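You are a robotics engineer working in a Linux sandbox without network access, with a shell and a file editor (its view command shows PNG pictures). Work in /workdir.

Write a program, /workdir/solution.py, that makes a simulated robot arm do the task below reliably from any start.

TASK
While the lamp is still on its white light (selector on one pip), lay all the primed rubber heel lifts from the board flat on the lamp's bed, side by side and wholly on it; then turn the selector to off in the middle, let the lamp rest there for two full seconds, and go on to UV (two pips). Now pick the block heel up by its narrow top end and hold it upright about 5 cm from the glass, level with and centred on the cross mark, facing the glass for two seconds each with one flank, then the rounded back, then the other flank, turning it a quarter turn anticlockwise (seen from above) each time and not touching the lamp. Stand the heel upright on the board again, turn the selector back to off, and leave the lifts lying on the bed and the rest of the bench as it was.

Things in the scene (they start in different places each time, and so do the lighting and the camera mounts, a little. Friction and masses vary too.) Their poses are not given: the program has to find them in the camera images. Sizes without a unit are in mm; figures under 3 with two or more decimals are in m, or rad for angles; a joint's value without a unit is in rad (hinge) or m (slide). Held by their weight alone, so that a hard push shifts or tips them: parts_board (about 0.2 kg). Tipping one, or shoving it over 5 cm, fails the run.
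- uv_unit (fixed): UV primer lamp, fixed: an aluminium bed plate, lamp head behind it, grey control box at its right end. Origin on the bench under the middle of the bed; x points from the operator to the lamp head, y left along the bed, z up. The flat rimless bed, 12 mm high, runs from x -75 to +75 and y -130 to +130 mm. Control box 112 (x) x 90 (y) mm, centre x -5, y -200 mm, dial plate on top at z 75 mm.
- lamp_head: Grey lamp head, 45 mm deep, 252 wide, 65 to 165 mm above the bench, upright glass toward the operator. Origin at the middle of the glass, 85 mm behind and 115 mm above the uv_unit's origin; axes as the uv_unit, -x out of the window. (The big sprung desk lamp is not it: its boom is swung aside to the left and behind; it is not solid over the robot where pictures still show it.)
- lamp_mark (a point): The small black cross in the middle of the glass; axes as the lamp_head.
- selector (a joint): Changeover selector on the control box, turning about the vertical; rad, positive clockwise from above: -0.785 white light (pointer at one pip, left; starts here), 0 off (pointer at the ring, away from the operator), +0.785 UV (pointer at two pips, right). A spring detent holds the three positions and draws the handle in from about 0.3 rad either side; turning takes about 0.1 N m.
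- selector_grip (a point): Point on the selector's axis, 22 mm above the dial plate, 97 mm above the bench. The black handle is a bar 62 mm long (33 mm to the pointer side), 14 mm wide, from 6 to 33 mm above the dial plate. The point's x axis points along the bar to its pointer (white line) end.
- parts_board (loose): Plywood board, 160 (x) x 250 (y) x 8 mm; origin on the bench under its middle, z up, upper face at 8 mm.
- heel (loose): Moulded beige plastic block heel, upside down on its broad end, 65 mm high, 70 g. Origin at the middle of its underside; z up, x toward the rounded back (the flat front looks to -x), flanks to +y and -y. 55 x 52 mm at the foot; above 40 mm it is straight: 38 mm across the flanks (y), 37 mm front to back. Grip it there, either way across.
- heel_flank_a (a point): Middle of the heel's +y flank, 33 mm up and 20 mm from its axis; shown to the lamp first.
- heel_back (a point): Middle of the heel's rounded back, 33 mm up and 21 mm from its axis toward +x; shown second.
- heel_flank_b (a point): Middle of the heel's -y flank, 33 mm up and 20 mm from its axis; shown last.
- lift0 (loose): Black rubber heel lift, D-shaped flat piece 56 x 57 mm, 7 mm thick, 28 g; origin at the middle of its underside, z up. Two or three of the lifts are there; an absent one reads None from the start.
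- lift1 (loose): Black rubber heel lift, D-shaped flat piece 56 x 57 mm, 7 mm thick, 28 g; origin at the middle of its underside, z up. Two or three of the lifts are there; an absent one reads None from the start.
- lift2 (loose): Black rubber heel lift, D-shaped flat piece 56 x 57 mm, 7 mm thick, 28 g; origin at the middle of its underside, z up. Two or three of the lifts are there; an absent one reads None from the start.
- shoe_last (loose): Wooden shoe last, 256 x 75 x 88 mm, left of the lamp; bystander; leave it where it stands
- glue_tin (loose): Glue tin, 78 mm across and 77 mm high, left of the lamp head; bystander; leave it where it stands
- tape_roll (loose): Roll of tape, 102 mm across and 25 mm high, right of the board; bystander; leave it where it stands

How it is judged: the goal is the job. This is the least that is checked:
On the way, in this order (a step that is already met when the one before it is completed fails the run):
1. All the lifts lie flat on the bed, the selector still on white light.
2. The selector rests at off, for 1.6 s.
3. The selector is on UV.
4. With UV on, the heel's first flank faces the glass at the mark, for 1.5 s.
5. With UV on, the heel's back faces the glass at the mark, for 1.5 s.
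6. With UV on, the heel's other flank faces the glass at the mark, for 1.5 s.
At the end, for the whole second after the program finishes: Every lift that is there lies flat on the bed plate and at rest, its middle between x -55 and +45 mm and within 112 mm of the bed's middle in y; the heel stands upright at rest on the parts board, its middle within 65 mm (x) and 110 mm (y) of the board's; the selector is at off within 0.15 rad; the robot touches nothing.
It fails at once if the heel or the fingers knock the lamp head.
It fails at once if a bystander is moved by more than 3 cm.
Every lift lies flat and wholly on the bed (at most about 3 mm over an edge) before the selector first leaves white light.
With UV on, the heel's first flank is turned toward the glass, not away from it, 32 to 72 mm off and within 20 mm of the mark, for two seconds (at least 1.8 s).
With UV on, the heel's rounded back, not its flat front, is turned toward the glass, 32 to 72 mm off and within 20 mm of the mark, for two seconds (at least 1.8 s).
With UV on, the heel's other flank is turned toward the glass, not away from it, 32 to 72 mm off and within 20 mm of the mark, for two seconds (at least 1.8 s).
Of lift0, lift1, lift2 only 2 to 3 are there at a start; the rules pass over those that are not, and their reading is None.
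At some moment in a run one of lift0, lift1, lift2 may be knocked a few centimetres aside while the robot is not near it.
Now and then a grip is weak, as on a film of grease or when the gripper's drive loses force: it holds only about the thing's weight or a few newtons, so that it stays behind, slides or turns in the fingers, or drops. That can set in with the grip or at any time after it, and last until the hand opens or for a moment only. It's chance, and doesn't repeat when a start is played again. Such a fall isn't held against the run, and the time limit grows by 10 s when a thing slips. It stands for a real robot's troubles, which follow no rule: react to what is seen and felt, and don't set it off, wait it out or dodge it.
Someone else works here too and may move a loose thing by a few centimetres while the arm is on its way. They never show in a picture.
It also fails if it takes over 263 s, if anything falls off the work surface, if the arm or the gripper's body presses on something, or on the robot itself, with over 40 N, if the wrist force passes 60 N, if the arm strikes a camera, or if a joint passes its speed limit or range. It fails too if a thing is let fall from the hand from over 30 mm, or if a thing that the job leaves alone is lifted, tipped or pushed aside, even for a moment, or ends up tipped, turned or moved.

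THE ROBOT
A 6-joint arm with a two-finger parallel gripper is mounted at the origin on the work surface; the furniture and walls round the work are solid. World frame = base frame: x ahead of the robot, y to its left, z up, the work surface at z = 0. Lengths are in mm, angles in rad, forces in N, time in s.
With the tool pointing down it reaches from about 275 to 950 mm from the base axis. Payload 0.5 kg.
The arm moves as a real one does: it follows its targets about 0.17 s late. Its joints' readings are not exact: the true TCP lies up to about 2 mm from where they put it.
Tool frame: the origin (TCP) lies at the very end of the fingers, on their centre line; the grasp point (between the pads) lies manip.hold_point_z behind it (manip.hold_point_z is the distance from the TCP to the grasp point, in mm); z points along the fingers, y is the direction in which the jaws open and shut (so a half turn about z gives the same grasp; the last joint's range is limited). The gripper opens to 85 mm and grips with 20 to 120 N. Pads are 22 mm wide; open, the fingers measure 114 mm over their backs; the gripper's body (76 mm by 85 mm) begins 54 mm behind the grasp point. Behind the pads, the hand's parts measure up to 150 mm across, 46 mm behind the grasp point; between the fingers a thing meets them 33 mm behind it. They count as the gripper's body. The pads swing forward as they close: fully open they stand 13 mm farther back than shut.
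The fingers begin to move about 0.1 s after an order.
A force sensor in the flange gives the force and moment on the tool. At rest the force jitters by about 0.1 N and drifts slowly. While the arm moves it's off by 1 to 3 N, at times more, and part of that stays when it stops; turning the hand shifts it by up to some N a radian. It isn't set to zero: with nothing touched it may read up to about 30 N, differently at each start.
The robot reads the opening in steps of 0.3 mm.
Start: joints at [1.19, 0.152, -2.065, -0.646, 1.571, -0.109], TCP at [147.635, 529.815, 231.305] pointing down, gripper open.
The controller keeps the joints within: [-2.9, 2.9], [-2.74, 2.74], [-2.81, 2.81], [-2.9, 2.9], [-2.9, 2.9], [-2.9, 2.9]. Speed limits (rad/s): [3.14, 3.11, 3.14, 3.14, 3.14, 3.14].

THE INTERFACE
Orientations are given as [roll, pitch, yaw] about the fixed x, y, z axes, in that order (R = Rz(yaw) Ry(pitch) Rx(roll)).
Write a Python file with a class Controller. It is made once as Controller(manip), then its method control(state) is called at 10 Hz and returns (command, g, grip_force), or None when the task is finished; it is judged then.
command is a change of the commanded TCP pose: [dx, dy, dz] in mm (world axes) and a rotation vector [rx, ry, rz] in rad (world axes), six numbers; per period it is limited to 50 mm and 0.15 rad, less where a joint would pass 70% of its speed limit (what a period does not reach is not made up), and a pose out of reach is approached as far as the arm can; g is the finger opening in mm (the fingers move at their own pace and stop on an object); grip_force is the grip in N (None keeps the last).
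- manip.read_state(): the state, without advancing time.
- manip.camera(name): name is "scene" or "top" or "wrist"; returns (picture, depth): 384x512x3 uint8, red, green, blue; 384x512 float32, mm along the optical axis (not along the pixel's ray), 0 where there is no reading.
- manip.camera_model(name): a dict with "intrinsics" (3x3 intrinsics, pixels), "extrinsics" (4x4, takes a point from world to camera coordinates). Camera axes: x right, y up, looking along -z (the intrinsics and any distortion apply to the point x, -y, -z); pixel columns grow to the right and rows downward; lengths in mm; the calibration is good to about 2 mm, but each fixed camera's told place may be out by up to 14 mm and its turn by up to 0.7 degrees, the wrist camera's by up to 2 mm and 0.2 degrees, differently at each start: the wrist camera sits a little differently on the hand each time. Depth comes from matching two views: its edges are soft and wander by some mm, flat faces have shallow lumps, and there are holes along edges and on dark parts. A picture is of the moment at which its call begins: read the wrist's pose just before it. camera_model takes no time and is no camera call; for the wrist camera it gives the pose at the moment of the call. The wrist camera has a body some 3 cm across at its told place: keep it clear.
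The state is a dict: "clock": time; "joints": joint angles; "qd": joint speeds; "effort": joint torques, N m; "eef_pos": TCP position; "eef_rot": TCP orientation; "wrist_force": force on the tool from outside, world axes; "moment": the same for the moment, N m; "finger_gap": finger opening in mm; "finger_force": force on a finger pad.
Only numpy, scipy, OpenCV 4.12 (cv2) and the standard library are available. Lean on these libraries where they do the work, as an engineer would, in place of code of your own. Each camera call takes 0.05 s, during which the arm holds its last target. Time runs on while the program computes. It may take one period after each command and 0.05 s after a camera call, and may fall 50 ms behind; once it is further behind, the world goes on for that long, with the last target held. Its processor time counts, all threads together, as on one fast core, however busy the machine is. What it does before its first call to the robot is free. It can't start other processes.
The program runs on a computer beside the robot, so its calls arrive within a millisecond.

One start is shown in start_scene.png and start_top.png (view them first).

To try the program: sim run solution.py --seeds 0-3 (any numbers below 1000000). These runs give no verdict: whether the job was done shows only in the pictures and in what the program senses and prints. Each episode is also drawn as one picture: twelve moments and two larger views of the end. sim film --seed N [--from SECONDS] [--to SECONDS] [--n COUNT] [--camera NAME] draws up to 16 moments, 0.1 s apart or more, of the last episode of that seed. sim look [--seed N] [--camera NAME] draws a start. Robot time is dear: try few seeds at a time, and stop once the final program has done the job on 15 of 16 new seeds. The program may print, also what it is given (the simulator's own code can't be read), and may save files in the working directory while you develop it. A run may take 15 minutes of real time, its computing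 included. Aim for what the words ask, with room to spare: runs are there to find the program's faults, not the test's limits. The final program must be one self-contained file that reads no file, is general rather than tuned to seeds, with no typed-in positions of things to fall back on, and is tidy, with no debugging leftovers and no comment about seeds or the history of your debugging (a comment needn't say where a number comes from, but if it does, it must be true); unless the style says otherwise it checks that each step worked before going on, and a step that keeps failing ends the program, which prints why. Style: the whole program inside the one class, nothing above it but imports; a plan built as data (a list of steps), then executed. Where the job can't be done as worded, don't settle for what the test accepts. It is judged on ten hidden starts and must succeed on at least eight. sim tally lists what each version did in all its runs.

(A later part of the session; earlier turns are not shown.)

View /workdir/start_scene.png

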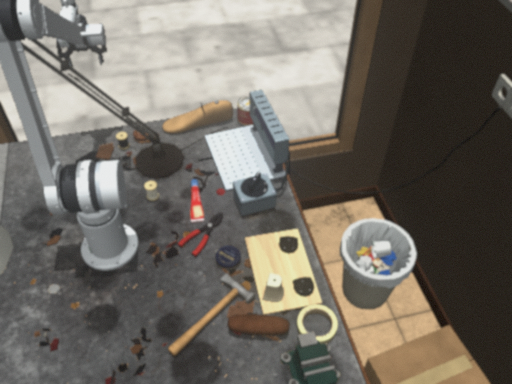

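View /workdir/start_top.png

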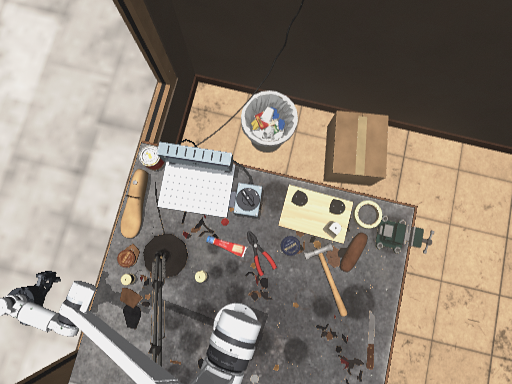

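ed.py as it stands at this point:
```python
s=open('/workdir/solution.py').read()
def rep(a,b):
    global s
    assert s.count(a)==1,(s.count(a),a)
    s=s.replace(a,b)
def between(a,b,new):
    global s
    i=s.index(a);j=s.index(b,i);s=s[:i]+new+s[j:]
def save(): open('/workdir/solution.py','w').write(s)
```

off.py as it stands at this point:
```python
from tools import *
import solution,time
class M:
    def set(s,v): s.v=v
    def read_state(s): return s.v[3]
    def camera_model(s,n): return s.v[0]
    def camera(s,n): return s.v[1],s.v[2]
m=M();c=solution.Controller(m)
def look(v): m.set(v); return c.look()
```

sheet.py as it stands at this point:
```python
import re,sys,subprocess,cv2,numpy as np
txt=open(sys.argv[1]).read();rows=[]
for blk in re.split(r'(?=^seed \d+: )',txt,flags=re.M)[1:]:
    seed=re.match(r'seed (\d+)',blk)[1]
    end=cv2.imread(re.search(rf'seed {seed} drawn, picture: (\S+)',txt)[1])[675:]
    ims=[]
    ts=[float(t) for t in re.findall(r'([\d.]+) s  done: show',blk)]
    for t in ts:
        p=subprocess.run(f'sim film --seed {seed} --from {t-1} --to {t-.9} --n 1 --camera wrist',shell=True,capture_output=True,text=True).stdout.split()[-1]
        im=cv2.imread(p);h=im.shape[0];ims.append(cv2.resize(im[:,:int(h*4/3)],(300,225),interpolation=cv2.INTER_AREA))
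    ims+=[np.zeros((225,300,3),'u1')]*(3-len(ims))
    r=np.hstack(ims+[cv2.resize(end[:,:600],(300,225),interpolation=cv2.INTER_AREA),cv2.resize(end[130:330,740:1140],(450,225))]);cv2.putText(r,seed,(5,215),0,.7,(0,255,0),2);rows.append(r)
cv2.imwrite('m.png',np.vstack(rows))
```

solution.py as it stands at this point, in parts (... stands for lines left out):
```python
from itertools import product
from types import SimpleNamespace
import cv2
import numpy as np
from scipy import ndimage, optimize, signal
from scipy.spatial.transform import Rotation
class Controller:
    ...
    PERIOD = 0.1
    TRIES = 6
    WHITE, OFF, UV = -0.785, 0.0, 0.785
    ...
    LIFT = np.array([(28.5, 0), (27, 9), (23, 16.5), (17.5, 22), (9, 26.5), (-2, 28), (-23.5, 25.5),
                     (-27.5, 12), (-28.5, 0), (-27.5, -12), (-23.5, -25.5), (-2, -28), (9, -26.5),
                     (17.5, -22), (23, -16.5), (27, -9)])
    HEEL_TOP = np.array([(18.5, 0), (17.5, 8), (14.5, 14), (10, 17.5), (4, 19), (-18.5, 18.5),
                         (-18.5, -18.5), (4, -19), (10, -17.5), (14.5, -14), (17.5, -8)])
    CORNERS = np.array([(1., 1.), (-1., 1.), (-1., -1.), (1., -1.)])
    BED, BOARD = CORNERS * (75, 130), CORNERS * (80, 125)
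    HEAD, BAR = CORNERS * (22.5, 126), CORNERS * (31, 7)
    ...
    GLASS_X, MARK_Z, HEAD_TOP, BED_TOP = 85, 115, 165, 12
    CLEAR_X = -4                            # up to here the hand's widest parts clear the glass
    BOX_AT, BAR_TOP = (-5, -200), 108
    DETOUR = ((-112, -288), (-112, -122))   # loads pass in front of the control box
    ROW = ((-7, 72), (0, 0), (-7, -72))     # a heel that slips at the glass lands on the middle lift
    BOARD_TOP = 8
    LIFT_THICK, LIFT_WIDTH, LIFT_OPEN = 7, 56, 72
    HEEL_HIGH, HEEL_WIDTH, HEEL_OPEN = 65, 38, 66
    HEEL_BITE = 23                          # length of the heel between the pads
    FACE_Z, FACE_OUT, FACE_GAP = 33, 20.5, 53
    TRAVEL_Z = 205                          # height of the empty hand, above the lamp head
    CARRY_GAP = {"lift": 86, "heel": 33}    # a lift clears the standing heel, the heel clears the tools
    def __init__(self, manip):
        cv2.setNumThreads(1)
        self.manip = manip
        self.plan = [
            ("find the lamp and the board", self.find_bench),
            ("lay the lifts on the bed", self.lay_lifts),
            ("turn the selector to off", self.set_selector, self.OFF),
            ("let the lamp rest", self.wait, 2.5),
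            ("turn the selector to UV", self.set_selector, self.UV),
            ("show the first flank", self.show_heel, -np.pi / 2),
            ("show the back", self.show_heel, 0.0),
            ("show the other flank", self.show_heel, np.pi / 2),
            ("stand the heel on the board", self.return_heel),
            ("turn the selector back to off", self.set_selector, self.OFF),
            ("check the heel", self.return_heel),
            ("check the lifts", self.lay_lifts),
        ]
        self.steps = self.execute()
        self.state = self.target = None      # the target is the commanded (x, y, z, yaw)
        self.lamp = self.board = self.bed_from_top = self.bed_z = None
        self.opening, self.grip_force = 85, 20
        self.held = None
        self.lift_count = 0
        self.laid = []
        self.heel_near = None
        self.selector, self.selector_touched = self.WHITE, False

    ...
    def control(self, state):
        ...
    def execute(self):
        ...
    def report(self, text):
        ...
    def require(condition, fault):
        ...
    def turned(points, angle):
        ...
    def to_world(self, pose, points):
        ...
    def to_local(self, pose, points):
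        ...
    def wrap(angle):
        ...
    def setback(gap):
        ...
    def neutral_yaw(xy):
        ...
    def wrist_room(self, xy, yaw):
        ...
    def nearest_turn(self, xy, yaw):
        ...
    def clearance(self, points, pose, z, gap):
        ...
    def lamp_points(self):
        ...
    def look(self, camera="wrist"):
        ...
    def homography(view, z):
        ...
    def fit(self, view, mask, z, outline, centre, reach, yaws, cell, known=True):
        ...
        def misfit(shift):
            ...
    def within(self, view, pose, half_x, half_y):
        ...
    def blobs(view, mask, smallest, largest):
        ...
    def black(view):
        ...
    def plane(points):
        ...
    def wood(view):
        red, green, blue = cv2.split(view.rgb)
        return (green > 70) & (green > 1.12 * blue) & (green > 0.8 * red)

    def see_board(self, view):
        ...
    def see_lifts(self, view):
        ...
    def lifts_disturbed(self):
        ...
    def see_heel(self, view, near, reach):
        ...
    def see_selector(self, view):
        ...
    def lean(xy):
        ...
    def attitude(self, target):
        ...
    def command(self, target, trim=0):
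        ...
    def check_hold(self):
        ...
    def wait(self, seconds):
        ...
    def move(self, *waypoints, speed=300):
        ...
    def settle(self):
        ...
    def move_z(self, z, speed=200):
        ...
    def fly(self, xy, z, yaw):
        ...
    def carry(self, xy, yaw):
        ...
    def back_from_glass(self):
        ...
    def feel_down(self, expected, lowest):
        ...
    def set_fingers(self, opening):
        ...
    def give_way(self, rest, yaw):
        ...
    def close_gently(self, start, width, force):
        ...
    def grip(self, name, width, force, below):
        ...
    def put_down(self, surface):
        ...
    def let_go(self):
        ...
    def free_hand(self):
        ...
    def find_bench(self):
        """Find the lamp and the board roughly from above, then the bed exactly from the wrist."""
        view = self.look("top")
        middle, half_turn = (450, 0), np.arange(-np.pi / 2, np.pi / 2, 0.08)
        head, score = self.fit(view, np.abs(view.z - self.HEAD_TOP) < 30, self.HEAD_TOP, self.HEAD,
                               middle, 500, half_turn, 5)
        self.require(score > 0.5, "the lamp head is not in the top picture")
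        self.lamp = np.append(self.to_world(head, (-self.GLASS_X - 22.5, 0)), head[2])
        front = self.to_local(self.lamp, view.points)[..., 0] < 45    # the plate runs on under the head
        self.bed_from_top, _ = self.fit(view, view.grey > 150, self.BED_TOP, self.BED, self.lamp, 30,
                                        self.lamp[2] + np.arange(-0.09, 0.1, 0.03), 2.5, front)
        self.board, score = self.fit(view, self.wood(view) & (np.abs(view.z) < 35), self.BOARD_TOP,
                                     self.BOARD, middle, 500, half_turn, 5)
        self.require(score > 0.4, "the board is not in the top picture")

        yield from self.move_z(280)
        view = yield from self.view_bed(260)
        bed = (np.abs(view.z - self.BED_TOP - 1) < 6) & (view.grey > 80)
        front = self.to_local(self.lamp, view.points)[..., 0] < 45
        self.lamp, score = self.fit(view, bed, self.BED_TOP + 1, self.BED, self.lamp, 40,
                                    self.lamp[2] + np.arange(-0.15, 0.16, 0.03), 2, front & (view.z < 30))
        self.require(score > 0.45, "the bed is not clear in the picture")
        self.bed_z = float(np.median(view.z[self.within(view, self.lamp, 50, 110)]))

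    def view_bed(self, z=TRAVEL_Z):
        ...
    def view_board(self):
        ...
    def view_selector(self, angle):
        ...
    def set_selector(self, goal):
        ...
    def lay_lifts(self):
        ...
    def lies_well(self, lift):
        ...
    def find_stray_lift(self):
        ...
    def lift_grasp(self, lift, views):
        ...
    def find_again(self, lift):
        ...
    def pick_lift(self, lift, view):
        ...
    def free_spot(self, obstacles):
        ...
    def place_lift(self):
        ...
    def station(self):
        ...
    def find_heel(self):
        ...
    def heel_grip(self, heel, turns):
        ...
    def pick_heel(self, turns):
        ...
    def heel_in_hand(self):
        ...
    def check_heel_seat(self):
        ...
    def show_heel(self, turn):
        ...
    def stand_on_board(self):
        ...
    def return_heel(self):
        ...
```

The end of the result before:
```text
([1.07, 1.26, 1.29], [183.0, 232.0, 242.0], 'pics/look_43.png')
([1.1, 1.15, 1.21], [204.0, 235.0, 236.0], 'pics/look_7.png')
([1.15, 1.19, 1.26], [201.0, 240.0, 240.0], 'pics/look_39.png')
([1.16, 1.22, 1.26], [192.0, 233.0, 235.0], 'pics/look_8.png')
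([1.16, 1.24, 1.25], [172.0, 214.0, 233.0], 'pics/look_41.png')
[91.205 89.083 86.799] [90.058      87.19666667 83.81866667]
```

```bash
cd /workdir; python3 - <<'E'
from ed import *
rep("        return (green > 70) & (green > 1.12 * blue) & (green > 0.8 * red)","        return (green > 55) & ((red + green) / 2 > blue + 15) & (green > 0.7 * red)")
rep('''        self.board, score = self.fit(view, self.wood(view) & (np.abs(view.z) < 35), self.BOARD_TOP,
                                     self.BOARD, middle, 500, half_turn, 5)
''','''        board = self.wood(view) & (np.abs(view.z) < 35) & ~self.within(view, self.lamp, 110, 160)
        self.board, score = self.fit(view, board, self.BOARD_TOP, self.BOARD, middle, 500, half_turn, 5)
''')
rep("& (view.grey > 80)","& (view.grey > 55)")
rep("view.grey > 150","view.grey > 135")
save()
E
python3 - <<'E'
from off import *
from types import SimpleNamespace as N
r=[];ims=[]
for p in sorted(glob.glob('pics/look_*.png')):
    im=cv2.imread(p)
    if p.endswith('_4.png'): continue
    w=c.wood(N(rgb=im[...,::-1].astype('f4')));r.append((w[195:228,292:342].mean().round(2),w[255:290,170:330].mean().round(2),p))
print(sorted(r)[:3],max(x[1] for x in r))
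for f in sorted(glob.glob('d/run_*')):
    o=load(f[6:11]);V=o['views'];m.set(V[0]);c.state=V[0][3];c.target=np.array([0,500,200,0.]);next(c.find_bench());print(c.board,c.bed_from_top-c.lamp)
    c.see_board(look(V[2]));print(c.board,o['board'])
    view=look(V[1]);bed=(np.abs(view.z-13)<6)&(view.grey>55);front=c.to_local(c.lamp,view.points)[...,0]<45
    print(c.fit(view,bed,13,c.BED,c.lamp,40,c.lamp[2]+np.arange(-.15,.16,.03),2,front&(view.z<30)),o['lamp'])
E
```

```text
[(np.float64(0.69), np.float64(0.09), 'pics/look_44.png'), (np.float64(0.7), np.float64(0.05), 'pics/look_43.png'), (np.float64(0.71), np.float64(0.09), 'pics/look_8.png')] 0.1
[ 398.49  -273.455   -0.243] [4.638 2.225 0.008]
[ 387.452 -289.091   -0.261] [ 387.541 -289.029   -0.262]
(array([468.953, 131.36 ,  -0.284]), np.float64(0.5709301680326462)) [469.085 131.44   -0.284]
[ 371.881 -291.807   -0.22 ] [3.634 1.408 0.014]
[ 387.745 -302.656   -0.237] [ 387.316 -302.947   -0.238]
(array([476.175, 128.686,  -0.287]), np.float64(0.4989536479115486)) [476.264 128.333  -0.286]
```

```bash
cd /workdir; python3 - <<'E'
from off import *
f0=c.fit
def fit(*a,**k):
    r=f0(*a,**k);print('%.2f'%r[1],end=' ');return r
c.fit=fit
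for f in sorted(glob.glob('d/run_*'))+sorted(glob.glob('d/p1_*')):
    if 'p1' in f:
        o=pickle.load(open(f,'rb'));V=[o['top'],0,o['board']];S=[o['sel2']]
    else:
        o=load(f[6:11]);V=o['views'];S=[v for v in V if abs(v[3]['finger_gap']-50)<1]
    m.set(V[0]);c.state=V[0][3];c.target=np.array([0,500,200,0.]);print('\nhead,bedtop,board',end=' ');next(c.find_bench())
    print('| wrist board',end=' ');c.see_board(look(V[2]));print('| sel',end=' ')
    if 'lamp' in o and 'run' in f:c.lamp=o['lamp']
    for v in S:c.see_selector(look(v))
E
```

```text

head,bedtop,board 0.78 0.59 0.66 | wrist board 0.81 | sel 0.87 0.89 0.89 0.83 
head,bedtop,board 0.80 0.60 0.57 | wrist board 0.74 | sel 0.90 0.89 0.89 0.84 
Traceback (most recent call last):
  File "<stdin>", line 14, in <module>
  File "/workdir/solution.py", line 343, in see_selector
    self.require(bar.sum() > 200, "the selector is not in sight")
    ~~~~~~~~~~~~^^^^^^^^^^^^^^^^^^^^^^^^^^^^^^^^^^^^^^^^^^^^^^^^^
  File "/workdir/solution.py", line 105, in require
    raise RuntimeError(fault)
RuntimeError: the selector is not in sight
```

```bash
cd /workdir; python3 - <<'E'
from off import *
for f in sorted(glob.glob('d/run_*')):
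    o=load(f[6:11])
    print(f,[(round(v[3]['clock'],1),c.to_local(o['lamp'],v[3]['eef_pos']).round().tolist()) for v in o['views'] if abs(v[3]['finger_gap']-50)<1])
E
grep -n "score > \|def wood" -A0 solution.py; grep -n -A3 "def wood" solution.py; md5sum solution.py
```

```text
d/run_06258.pkl [(49.7, [-4.0, -200.0]), (56.9, [-5.0, -199.0]), (60.6, [-5.0, -199.0]), (67.8, [-5.0, -200.0])]
d/run_50999.pkl [(54.0, [-5.0, -201.0]), (61.2, [-5.0, -199.0]), (64.9, [-5.0, -199.0]), (72.1, [-5.0, -200.0]), (74.6, [36.0, -439.0]), (108.4, [11.0, -438.0])]
261:    def wood(view):
--
269:        self.require(score > 0.35, "the board is not in sight")
--
334:            if score > 0.55 and np.hypot(*slope) < 0.7:
--
347:        self.require(score > 0.4, "the selector's bar is not clear in the picture")
--
540:        self.require(score > 0.5, "the lamp head is not in the top picture")
--
547:        self.require(score > 0.4, "the board is not in the top picture")
--
555:        self.require(score > 0.45, "the bed is not clear in the picture")
--
635:                lifts = [lift for lift in self.see_lifts(view) if lift.score > 0.65
--
779:        self.require(heel and heel.score > 0.68, "the heel is not seen standing where it was")
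261:    def wood(view):
262-        red, green, blue = cv2.split(view.rgb)
263-        return (green > 55) & ((red + green) / 2 > blue + 15) & (green > 0.7 * red)
264-
30af9446ccda5b9ca8721c563592bcd1  solution.py
```

```bash
cd /workdir; sed -i 's/score > 0.4, "the board is not in the top/score > 0.33, "the board is not in the top/; s/score > 0.45, "the bed/score > 0.33, "the bed/' solution.py; md5sum solution.py; sim run solution.py --seeds 300-307 > b2.txt; grep -v -e "done: [^c]" -e "check the heel" -e drawn -e printed: b2.txt; python3 sheet.py b2.txt
```

View /workdir/m.png

```text
ab82b38a0364cacb91ac2b525830b0bd  solution.py
seed 300: ran (130.02 s, 4.47 s of it while the program computed)
  peaks (forces smoothed over 0.04 s; joint_speed as a share of its limit): {'wrist_N': 28.49, 'joint_speed': 0.53}
     128.6 s  done: check the lifts
seed 301: ran (152.97 s, 4.12 s of it while the program computed)
  peaks (forces smoothed over 0.04 s; joint_speed as a share of its limit): {'wrist_N': 23.77, 'joint_speed': 0.53}
      40.7 s  the grip on the lift is weak, gripping again
     151.6 s  done: check the lifts
seed 302: ran (156.42 s, 4.62 s of it while the program computed)
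  peaks (forces smoothed over 0.04 s; joint_speed as a share of its limit): {'wrist_N': 25.62, 'joint_speed': 0.53}
      40.9 s  the grip on the lift is weak, gripping again
      43.4 s  the grip on the lift is weak, gripping again
     155.0 s  done: check the lifts
seed 303: ran (179.24 s, 3.84 s of it while the program computed)
  peaks (forces smoothed over 0.04 s; joint_speed as a share of its limit): {'wrist_N': 26.54, 'joint_speed': 0.57}; upsets: ['lift2 knocked at 51.7 s']
      16.8 s  the grip on the lift is weak, gripping again
     104.3 s  show the first flank: two looks at the heel differ
     121.6 s  show the first flank: the heel has slid 7 mm and leans 0.04 rad in the fingers
     177.8 s  done: check the lifts
seed 304: ran (151.27 s, 1.72 s of it while the program computed)
  peaks (forces smoothed over 0.04 s; joint_speed as a share of its limit): {'wrist_N': 27.87, 'joint_speed': 0.54}
     149.9 s  done: check the lifts
seed 305: ran (124.74 s, 0.89 s of it while the program computed)
  peaks (forces smoothed over 0.04 s; joint_speed as a share of its limit): {'wrist_N': 19.55, 'joint_speed': 0.53}; upsets: ['lift1 knocked at 25.0 s']
     123.4 s  done: check the lifts
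seed 306: ran (148.87 s, 0.88 s of it while the program computed)
  peaks (forces smoothed over 0.04 s; joint_speed as a share of its limit): {'wrist_N': 15.61, 'joint_speed': 0.53}
     147.5 s  done: check the lifts
seed 307: ran (146.37 s, 0.77 s of it while the program computed)
  peaks (forces smoothed over 0.04 s; joint_speed as a share of its limit): {'wrist_N': 21.67, 'joint_speed': 0.56}
     144.9 s  done: check the lifts
8 run
```

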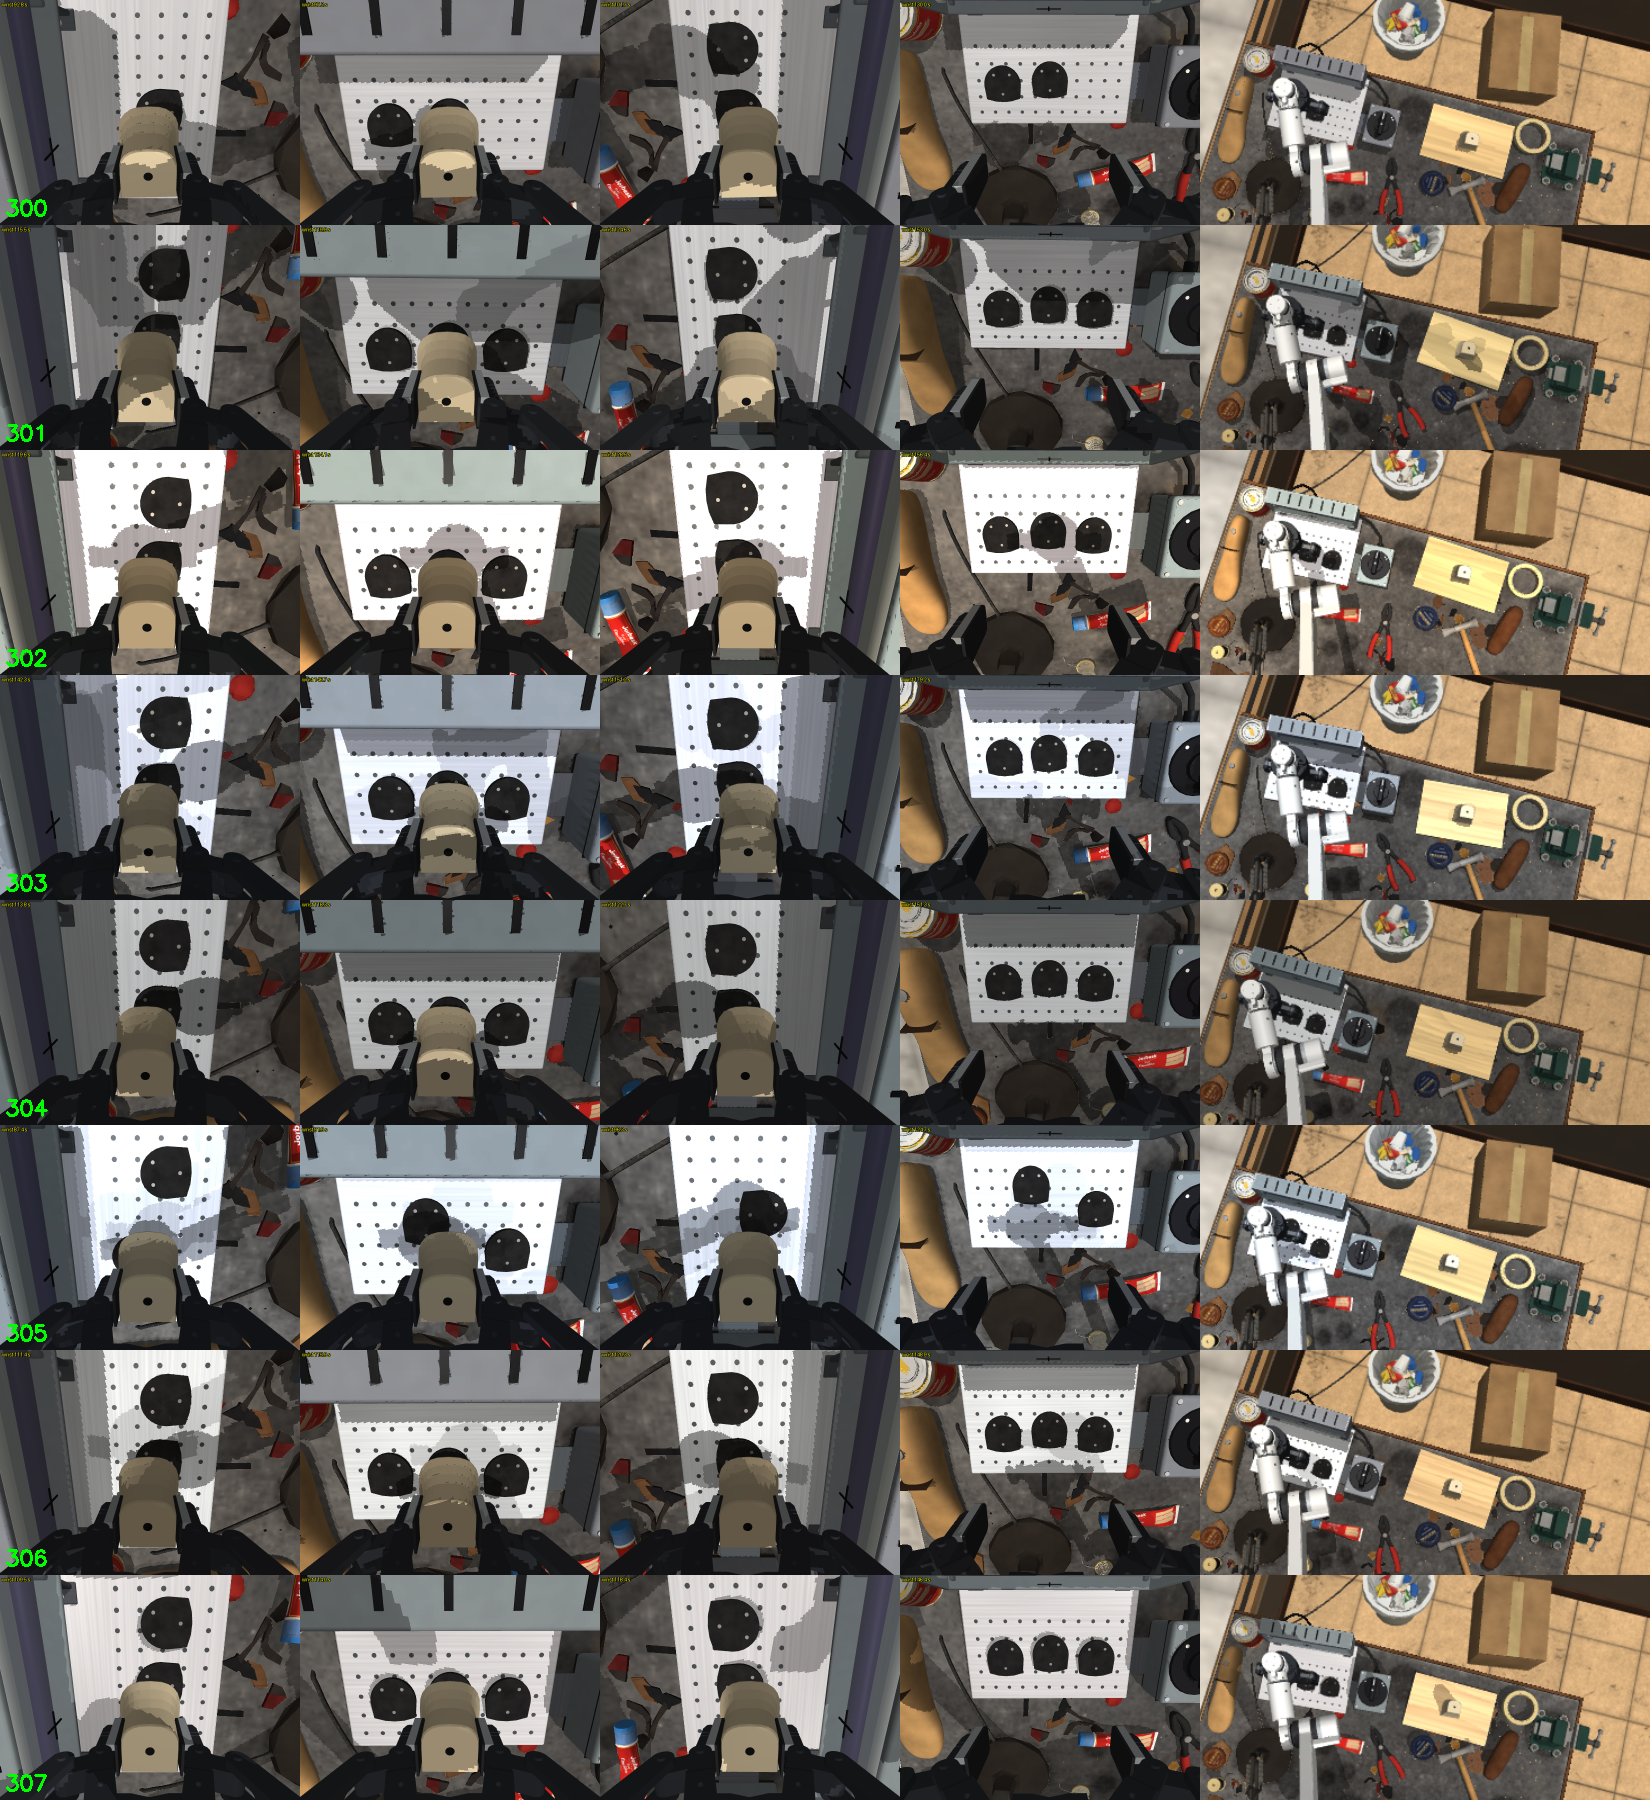

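```bash
cd /workdir; p=$(sim film --seed 303 --from 100 --to 130 --n 16 --camera wrist | awk '{print $NF}'); cp $p s303.png; sim run solution.py --seeds 308-315 > b3.txt; grep -v -e "done: [^c]" -e "check the heel" -e drawn -e printed: b3.txt; python3 sheet.py b3.txt
```

View /workdir/s303.png

View /workdir/m.png

```text
seed 308: ran (150.47 s, 2.12 s of it while the program computed)
  peaks (forces smoothed over 0.04 s; joint_speed as a share of its limit): {'wrist_N': 23.89, 'joint_speed': 0.54}; upsets: ['lift1 knocked at 48.6 s']
     148.9 s  done: check the lifts
seed 309: ran (127.94 s, 0.99 s of it while the program computed)
  peaks (forces smoothed over 0.04 s; joint_speed as a share of its limit): {'wrist_N': 26.17, 'joint_speed': 0.53}; upsets: ['lift0 knocked at 36.1 s']
     126.5 s  done: check the lifts
seed 310: ran (150.27 s, 1.12 s of it while the program computed)
  peaks (forces smoothed over 0.04 s; joint_speed as a share of its limit): {'wrist_N': 25.87, 'joint_speed': 0.56}
     148.8 s  done: check the lifts
seed 311: ran (152.82 s, 2.22 s of it while the program computed)
  peaks (forces smoothed over 0.04 s; joint_speed as a share of its limit): {'wrist_N': 27.88, 'joint_speed': 0.53}; upsets: ['lift1 knocked at 48.2 s']
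     104.0 s  the grip on the heel is weak, gripping again
     151.3 s  done: check the lifts
seed 312: ran (150.6 s, 1.15 s of it while the program computed)
  peaks (forces smoothed over 0.04 s; joint_speed as a share of its limit): {'wrist_N': 26.46, 'joint_speed': 0.53}; upsets: ['lift0 knocked at 19.4 s']
     149.1 s  done: check the lifts
seed 313: ran (149.02 s, 1.17 s of it while the program computed)
  peaks (forces smoothed over 0.04 s; joint_speed as a share of its limit): {'wrist_N': 21.07, 'joint_speed': 0.56}; upsets: ['lift2 knocked at 49.4 s']
     147.6 s  done: check the lifts
seed 314: ran (130.52 s, 1.18 s of it while the program computed)
  peaks (forces smoothed over 0.04 s; joint_speed as a share of its limit): {'wrist_N': 27.08, 'joint_speed': 0.54}; upsets: ['lift1 knocked at 50.7 s']
      82.6 s  the grip on the heel is weak, gripping again
     129.1 s  done: check the lifts
seed 315: ran (157.83 s, 1.18 s of it while the program computed)
  peaks (forces smoothed over 0.04 s; joint_speed as a share of its limit): {'wrist_N': 20.68, 'joint_speed': 0.57}; upsets: ['lift1 knocked at 54.4 s']
      81.7 s  turn the selector to off: a lift was moved just before the selector was to be turned
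     156.4 s  done: check the lifts
8 run
```

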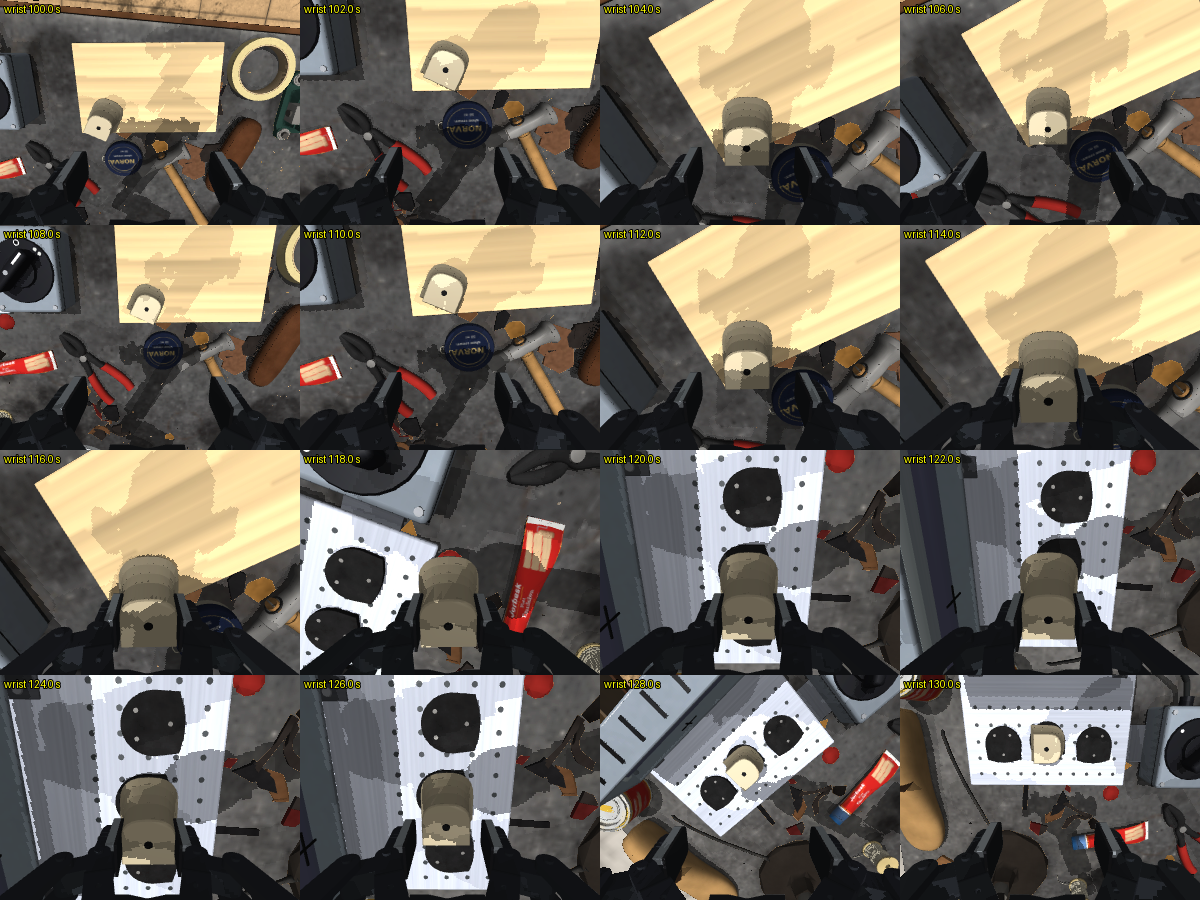

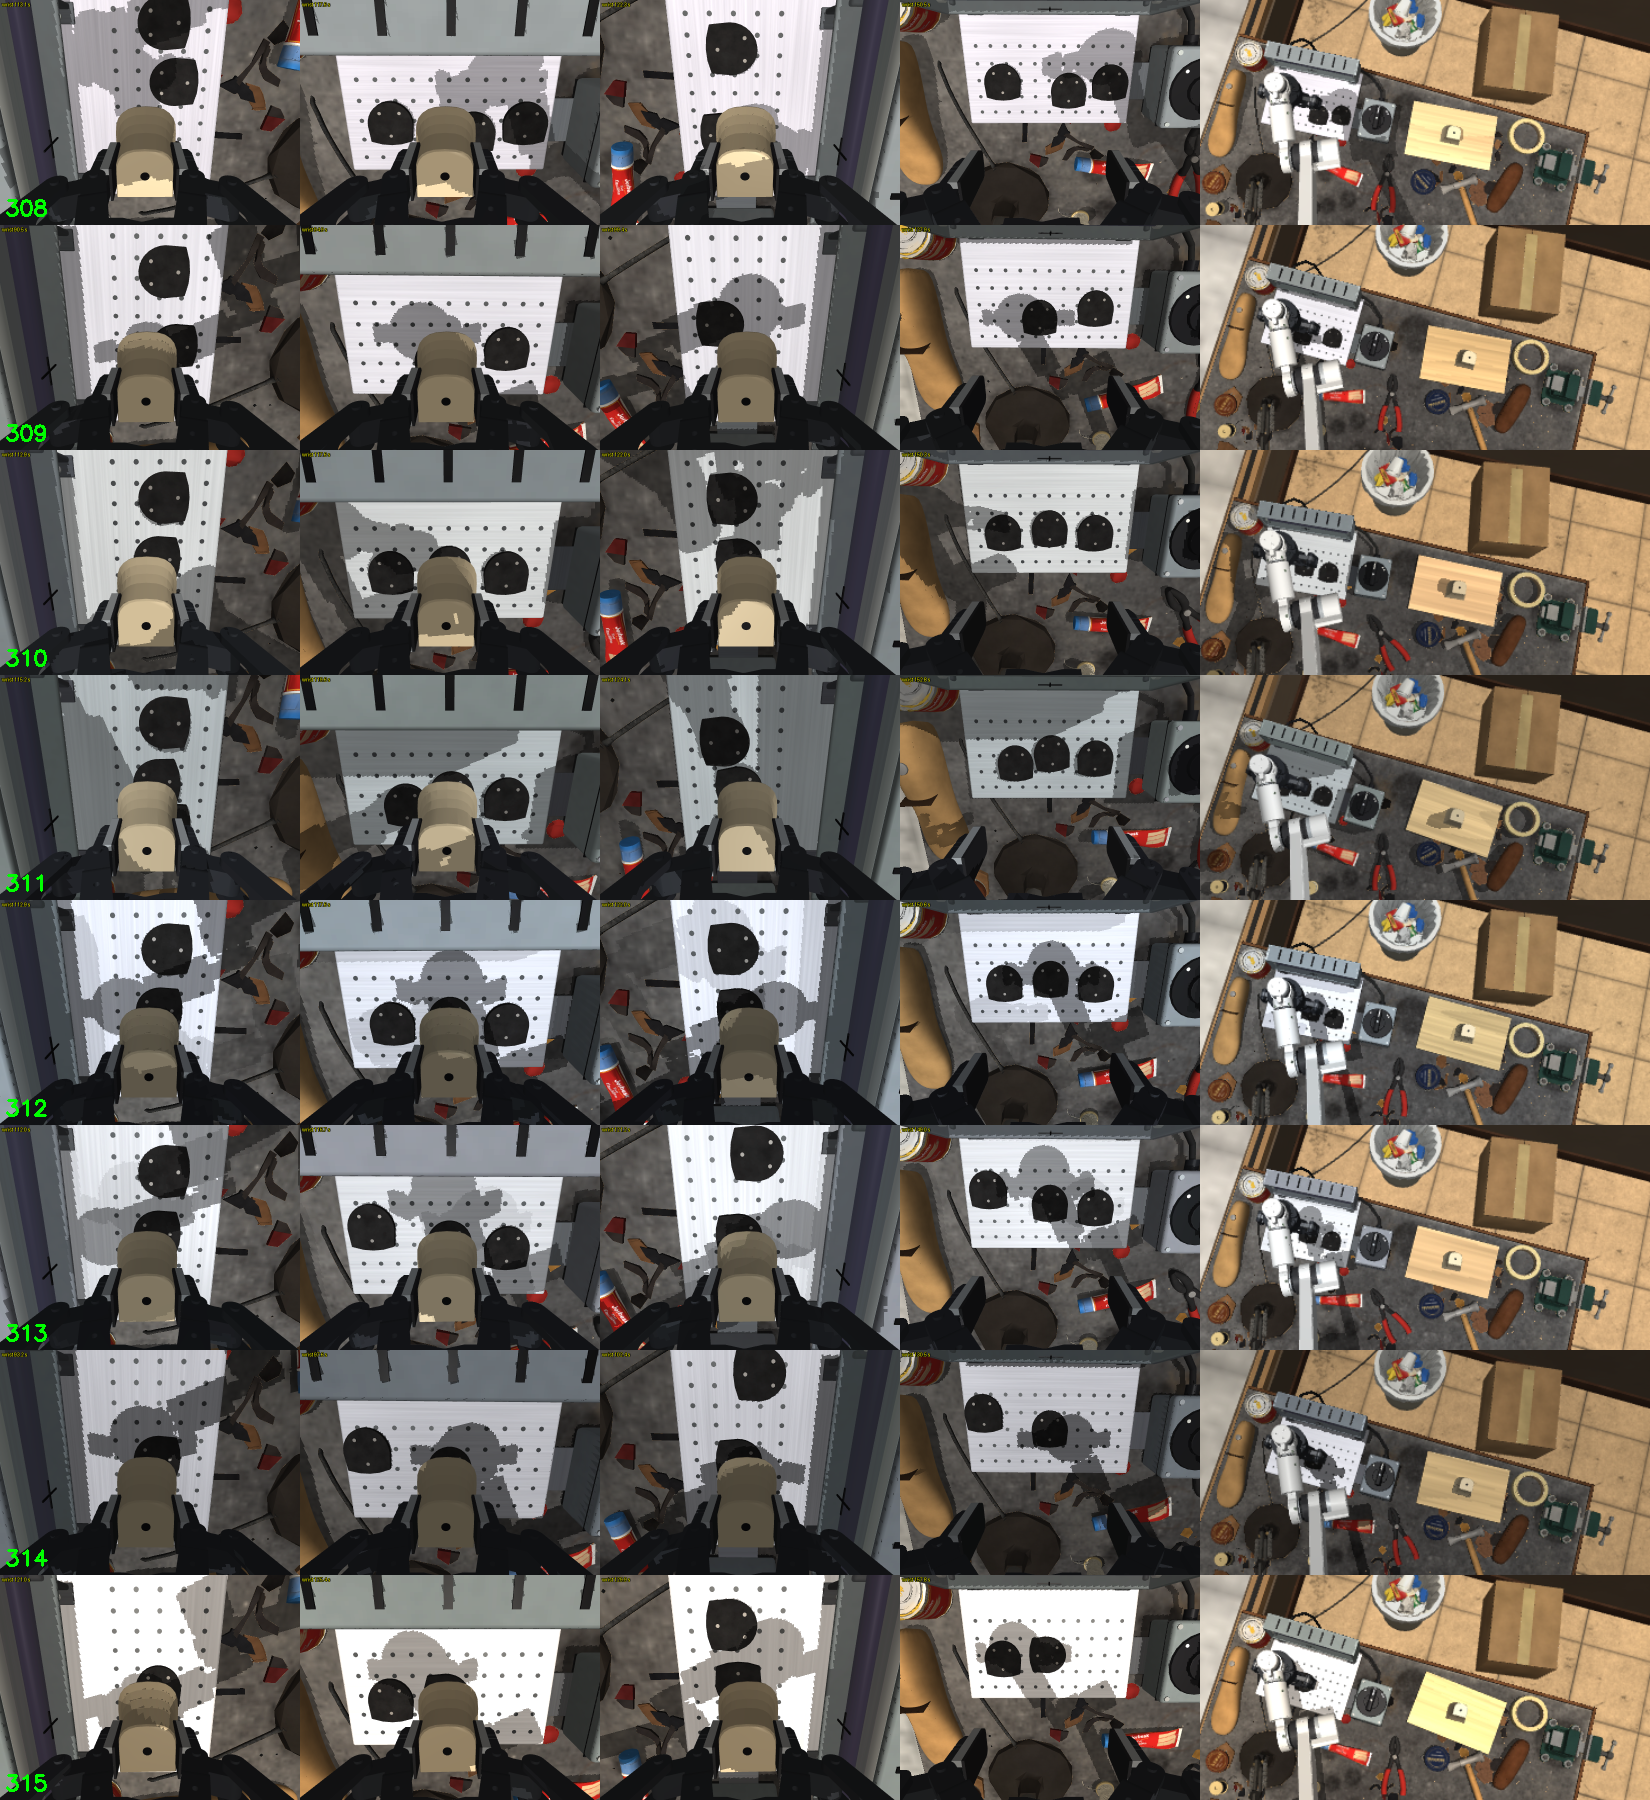

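```bash
cd /workdir; python3 - <<'E'
import re,cv2
t=open('b3.txt').read()
im=cv2.imread(re.search(r'seed 314 drawn, picture: (\S+)',t)[1])[675:975,80:520]
cv2.imwrite('m.png',cv2.convertScaleAbs(cv2.resize(im,None,fx=2.5,fy=2.5,interpolation=cv2.INTER_CUBIC),alpha=1.3))
E
grep -A6 "^seed 314: " b3.txt; md5sum solution.py; sim tally | tail -25; grep -n -i "seed\|open(\|pickle\|debug" solution.py; grep -c knocked b2.txt b3.txt
```

View /workdir/m.png

```text
seed 314: ran (130.52 s, 1.18 s of it while the program computed)
  peaks (forces smoothed over 0.04 s; joint_speed as a share of its limit): {'wrist_N': 27.08, 'joint_speed': 0.54}; upsets: ['lift1 knocked at 50.7 s']
  printed:
       3.8 s  done: find the lamp and the board
      52.8 s  done: lay the lifts on the bed
      62.2 s  done: turn the selector to off
      64.8 s  done: let the lamp rest
ab82b38a0364cacb91ac2b525830b0bd  solution.py
versions 1-5: 11 runs
version 6, dev.py: 1 runs, on seeds 3; peak wrist force 20 N, highest fall 0 mm, largest shift of a thing to be left alone 0 mm
version 7, dev.py: 1 runs, on seeds 3; peak wrist force 61 N, highest fall 56 mm, largest shift of a thing to be left alone 0 mm
version 8, dev.py: 1 runs, on seeds 3; peak wrist force 65 N, highest fall 61 mm, largest shift of a thing to be left alone 0 mm
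version 9, dev.py: 1 runs, on seeds 3; peak wrist force 60 N, highest fall 48 mm, largest shift of a thing to be left alone 0 mm
version 10, dev.py: 1 runs, on seeds 4; peak wrist force 21 N, highest fall 34 mm, largest shift of a thing to be left alone 0 mm
version 11, dev.py: 6 runs, on seeds 10-15; peak wrist force 28 N, highest fall 673 mm, largest shift of a thing to be left alone 0 mm
version 12, dev.py: 7 runs, on seeds 12-13,15-19; peak wrist force 30 N, highest fall 0 mm, largest shift of a thing to be left alone 0 mm
version 13, dev.py: 1 runs, on seeds 17; peak wrist force 27 N, highest fall 12 mm, largest shift of a thing to be left alone 0 mm
version 14, dev.py: 1 runs, on seeds 19; peak wrist force 17 N, highest fall 66 mm, largest shift of a thing to be left alone 0 mm
version 15, dev.py: 1 runs, on seeds 19; peak wrist force 24 N, highest fall 35 mm, largest shift of a thing to be left alone 0 mm
version 16, solution.py: 8 runs, on seeds 100-107; peak wrist force 28 N, highest fall 0 mm, largest shift of a thing to be left alone 0 mm
version 17, solution.py as it stands: 16 runs, on seeds 300-315; peak wrist force 28 N, highest fall 0 mm, largest shift of a thing to be left alone 0 mm
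b2.txt:2
b3.txt:7
```

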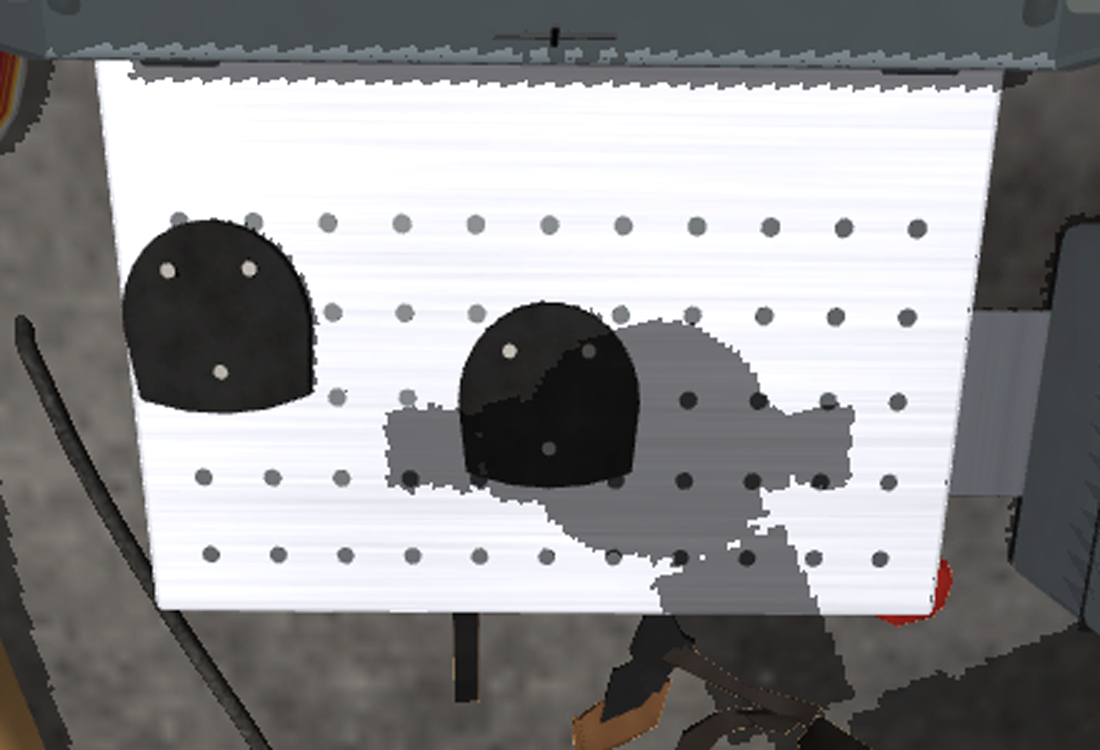

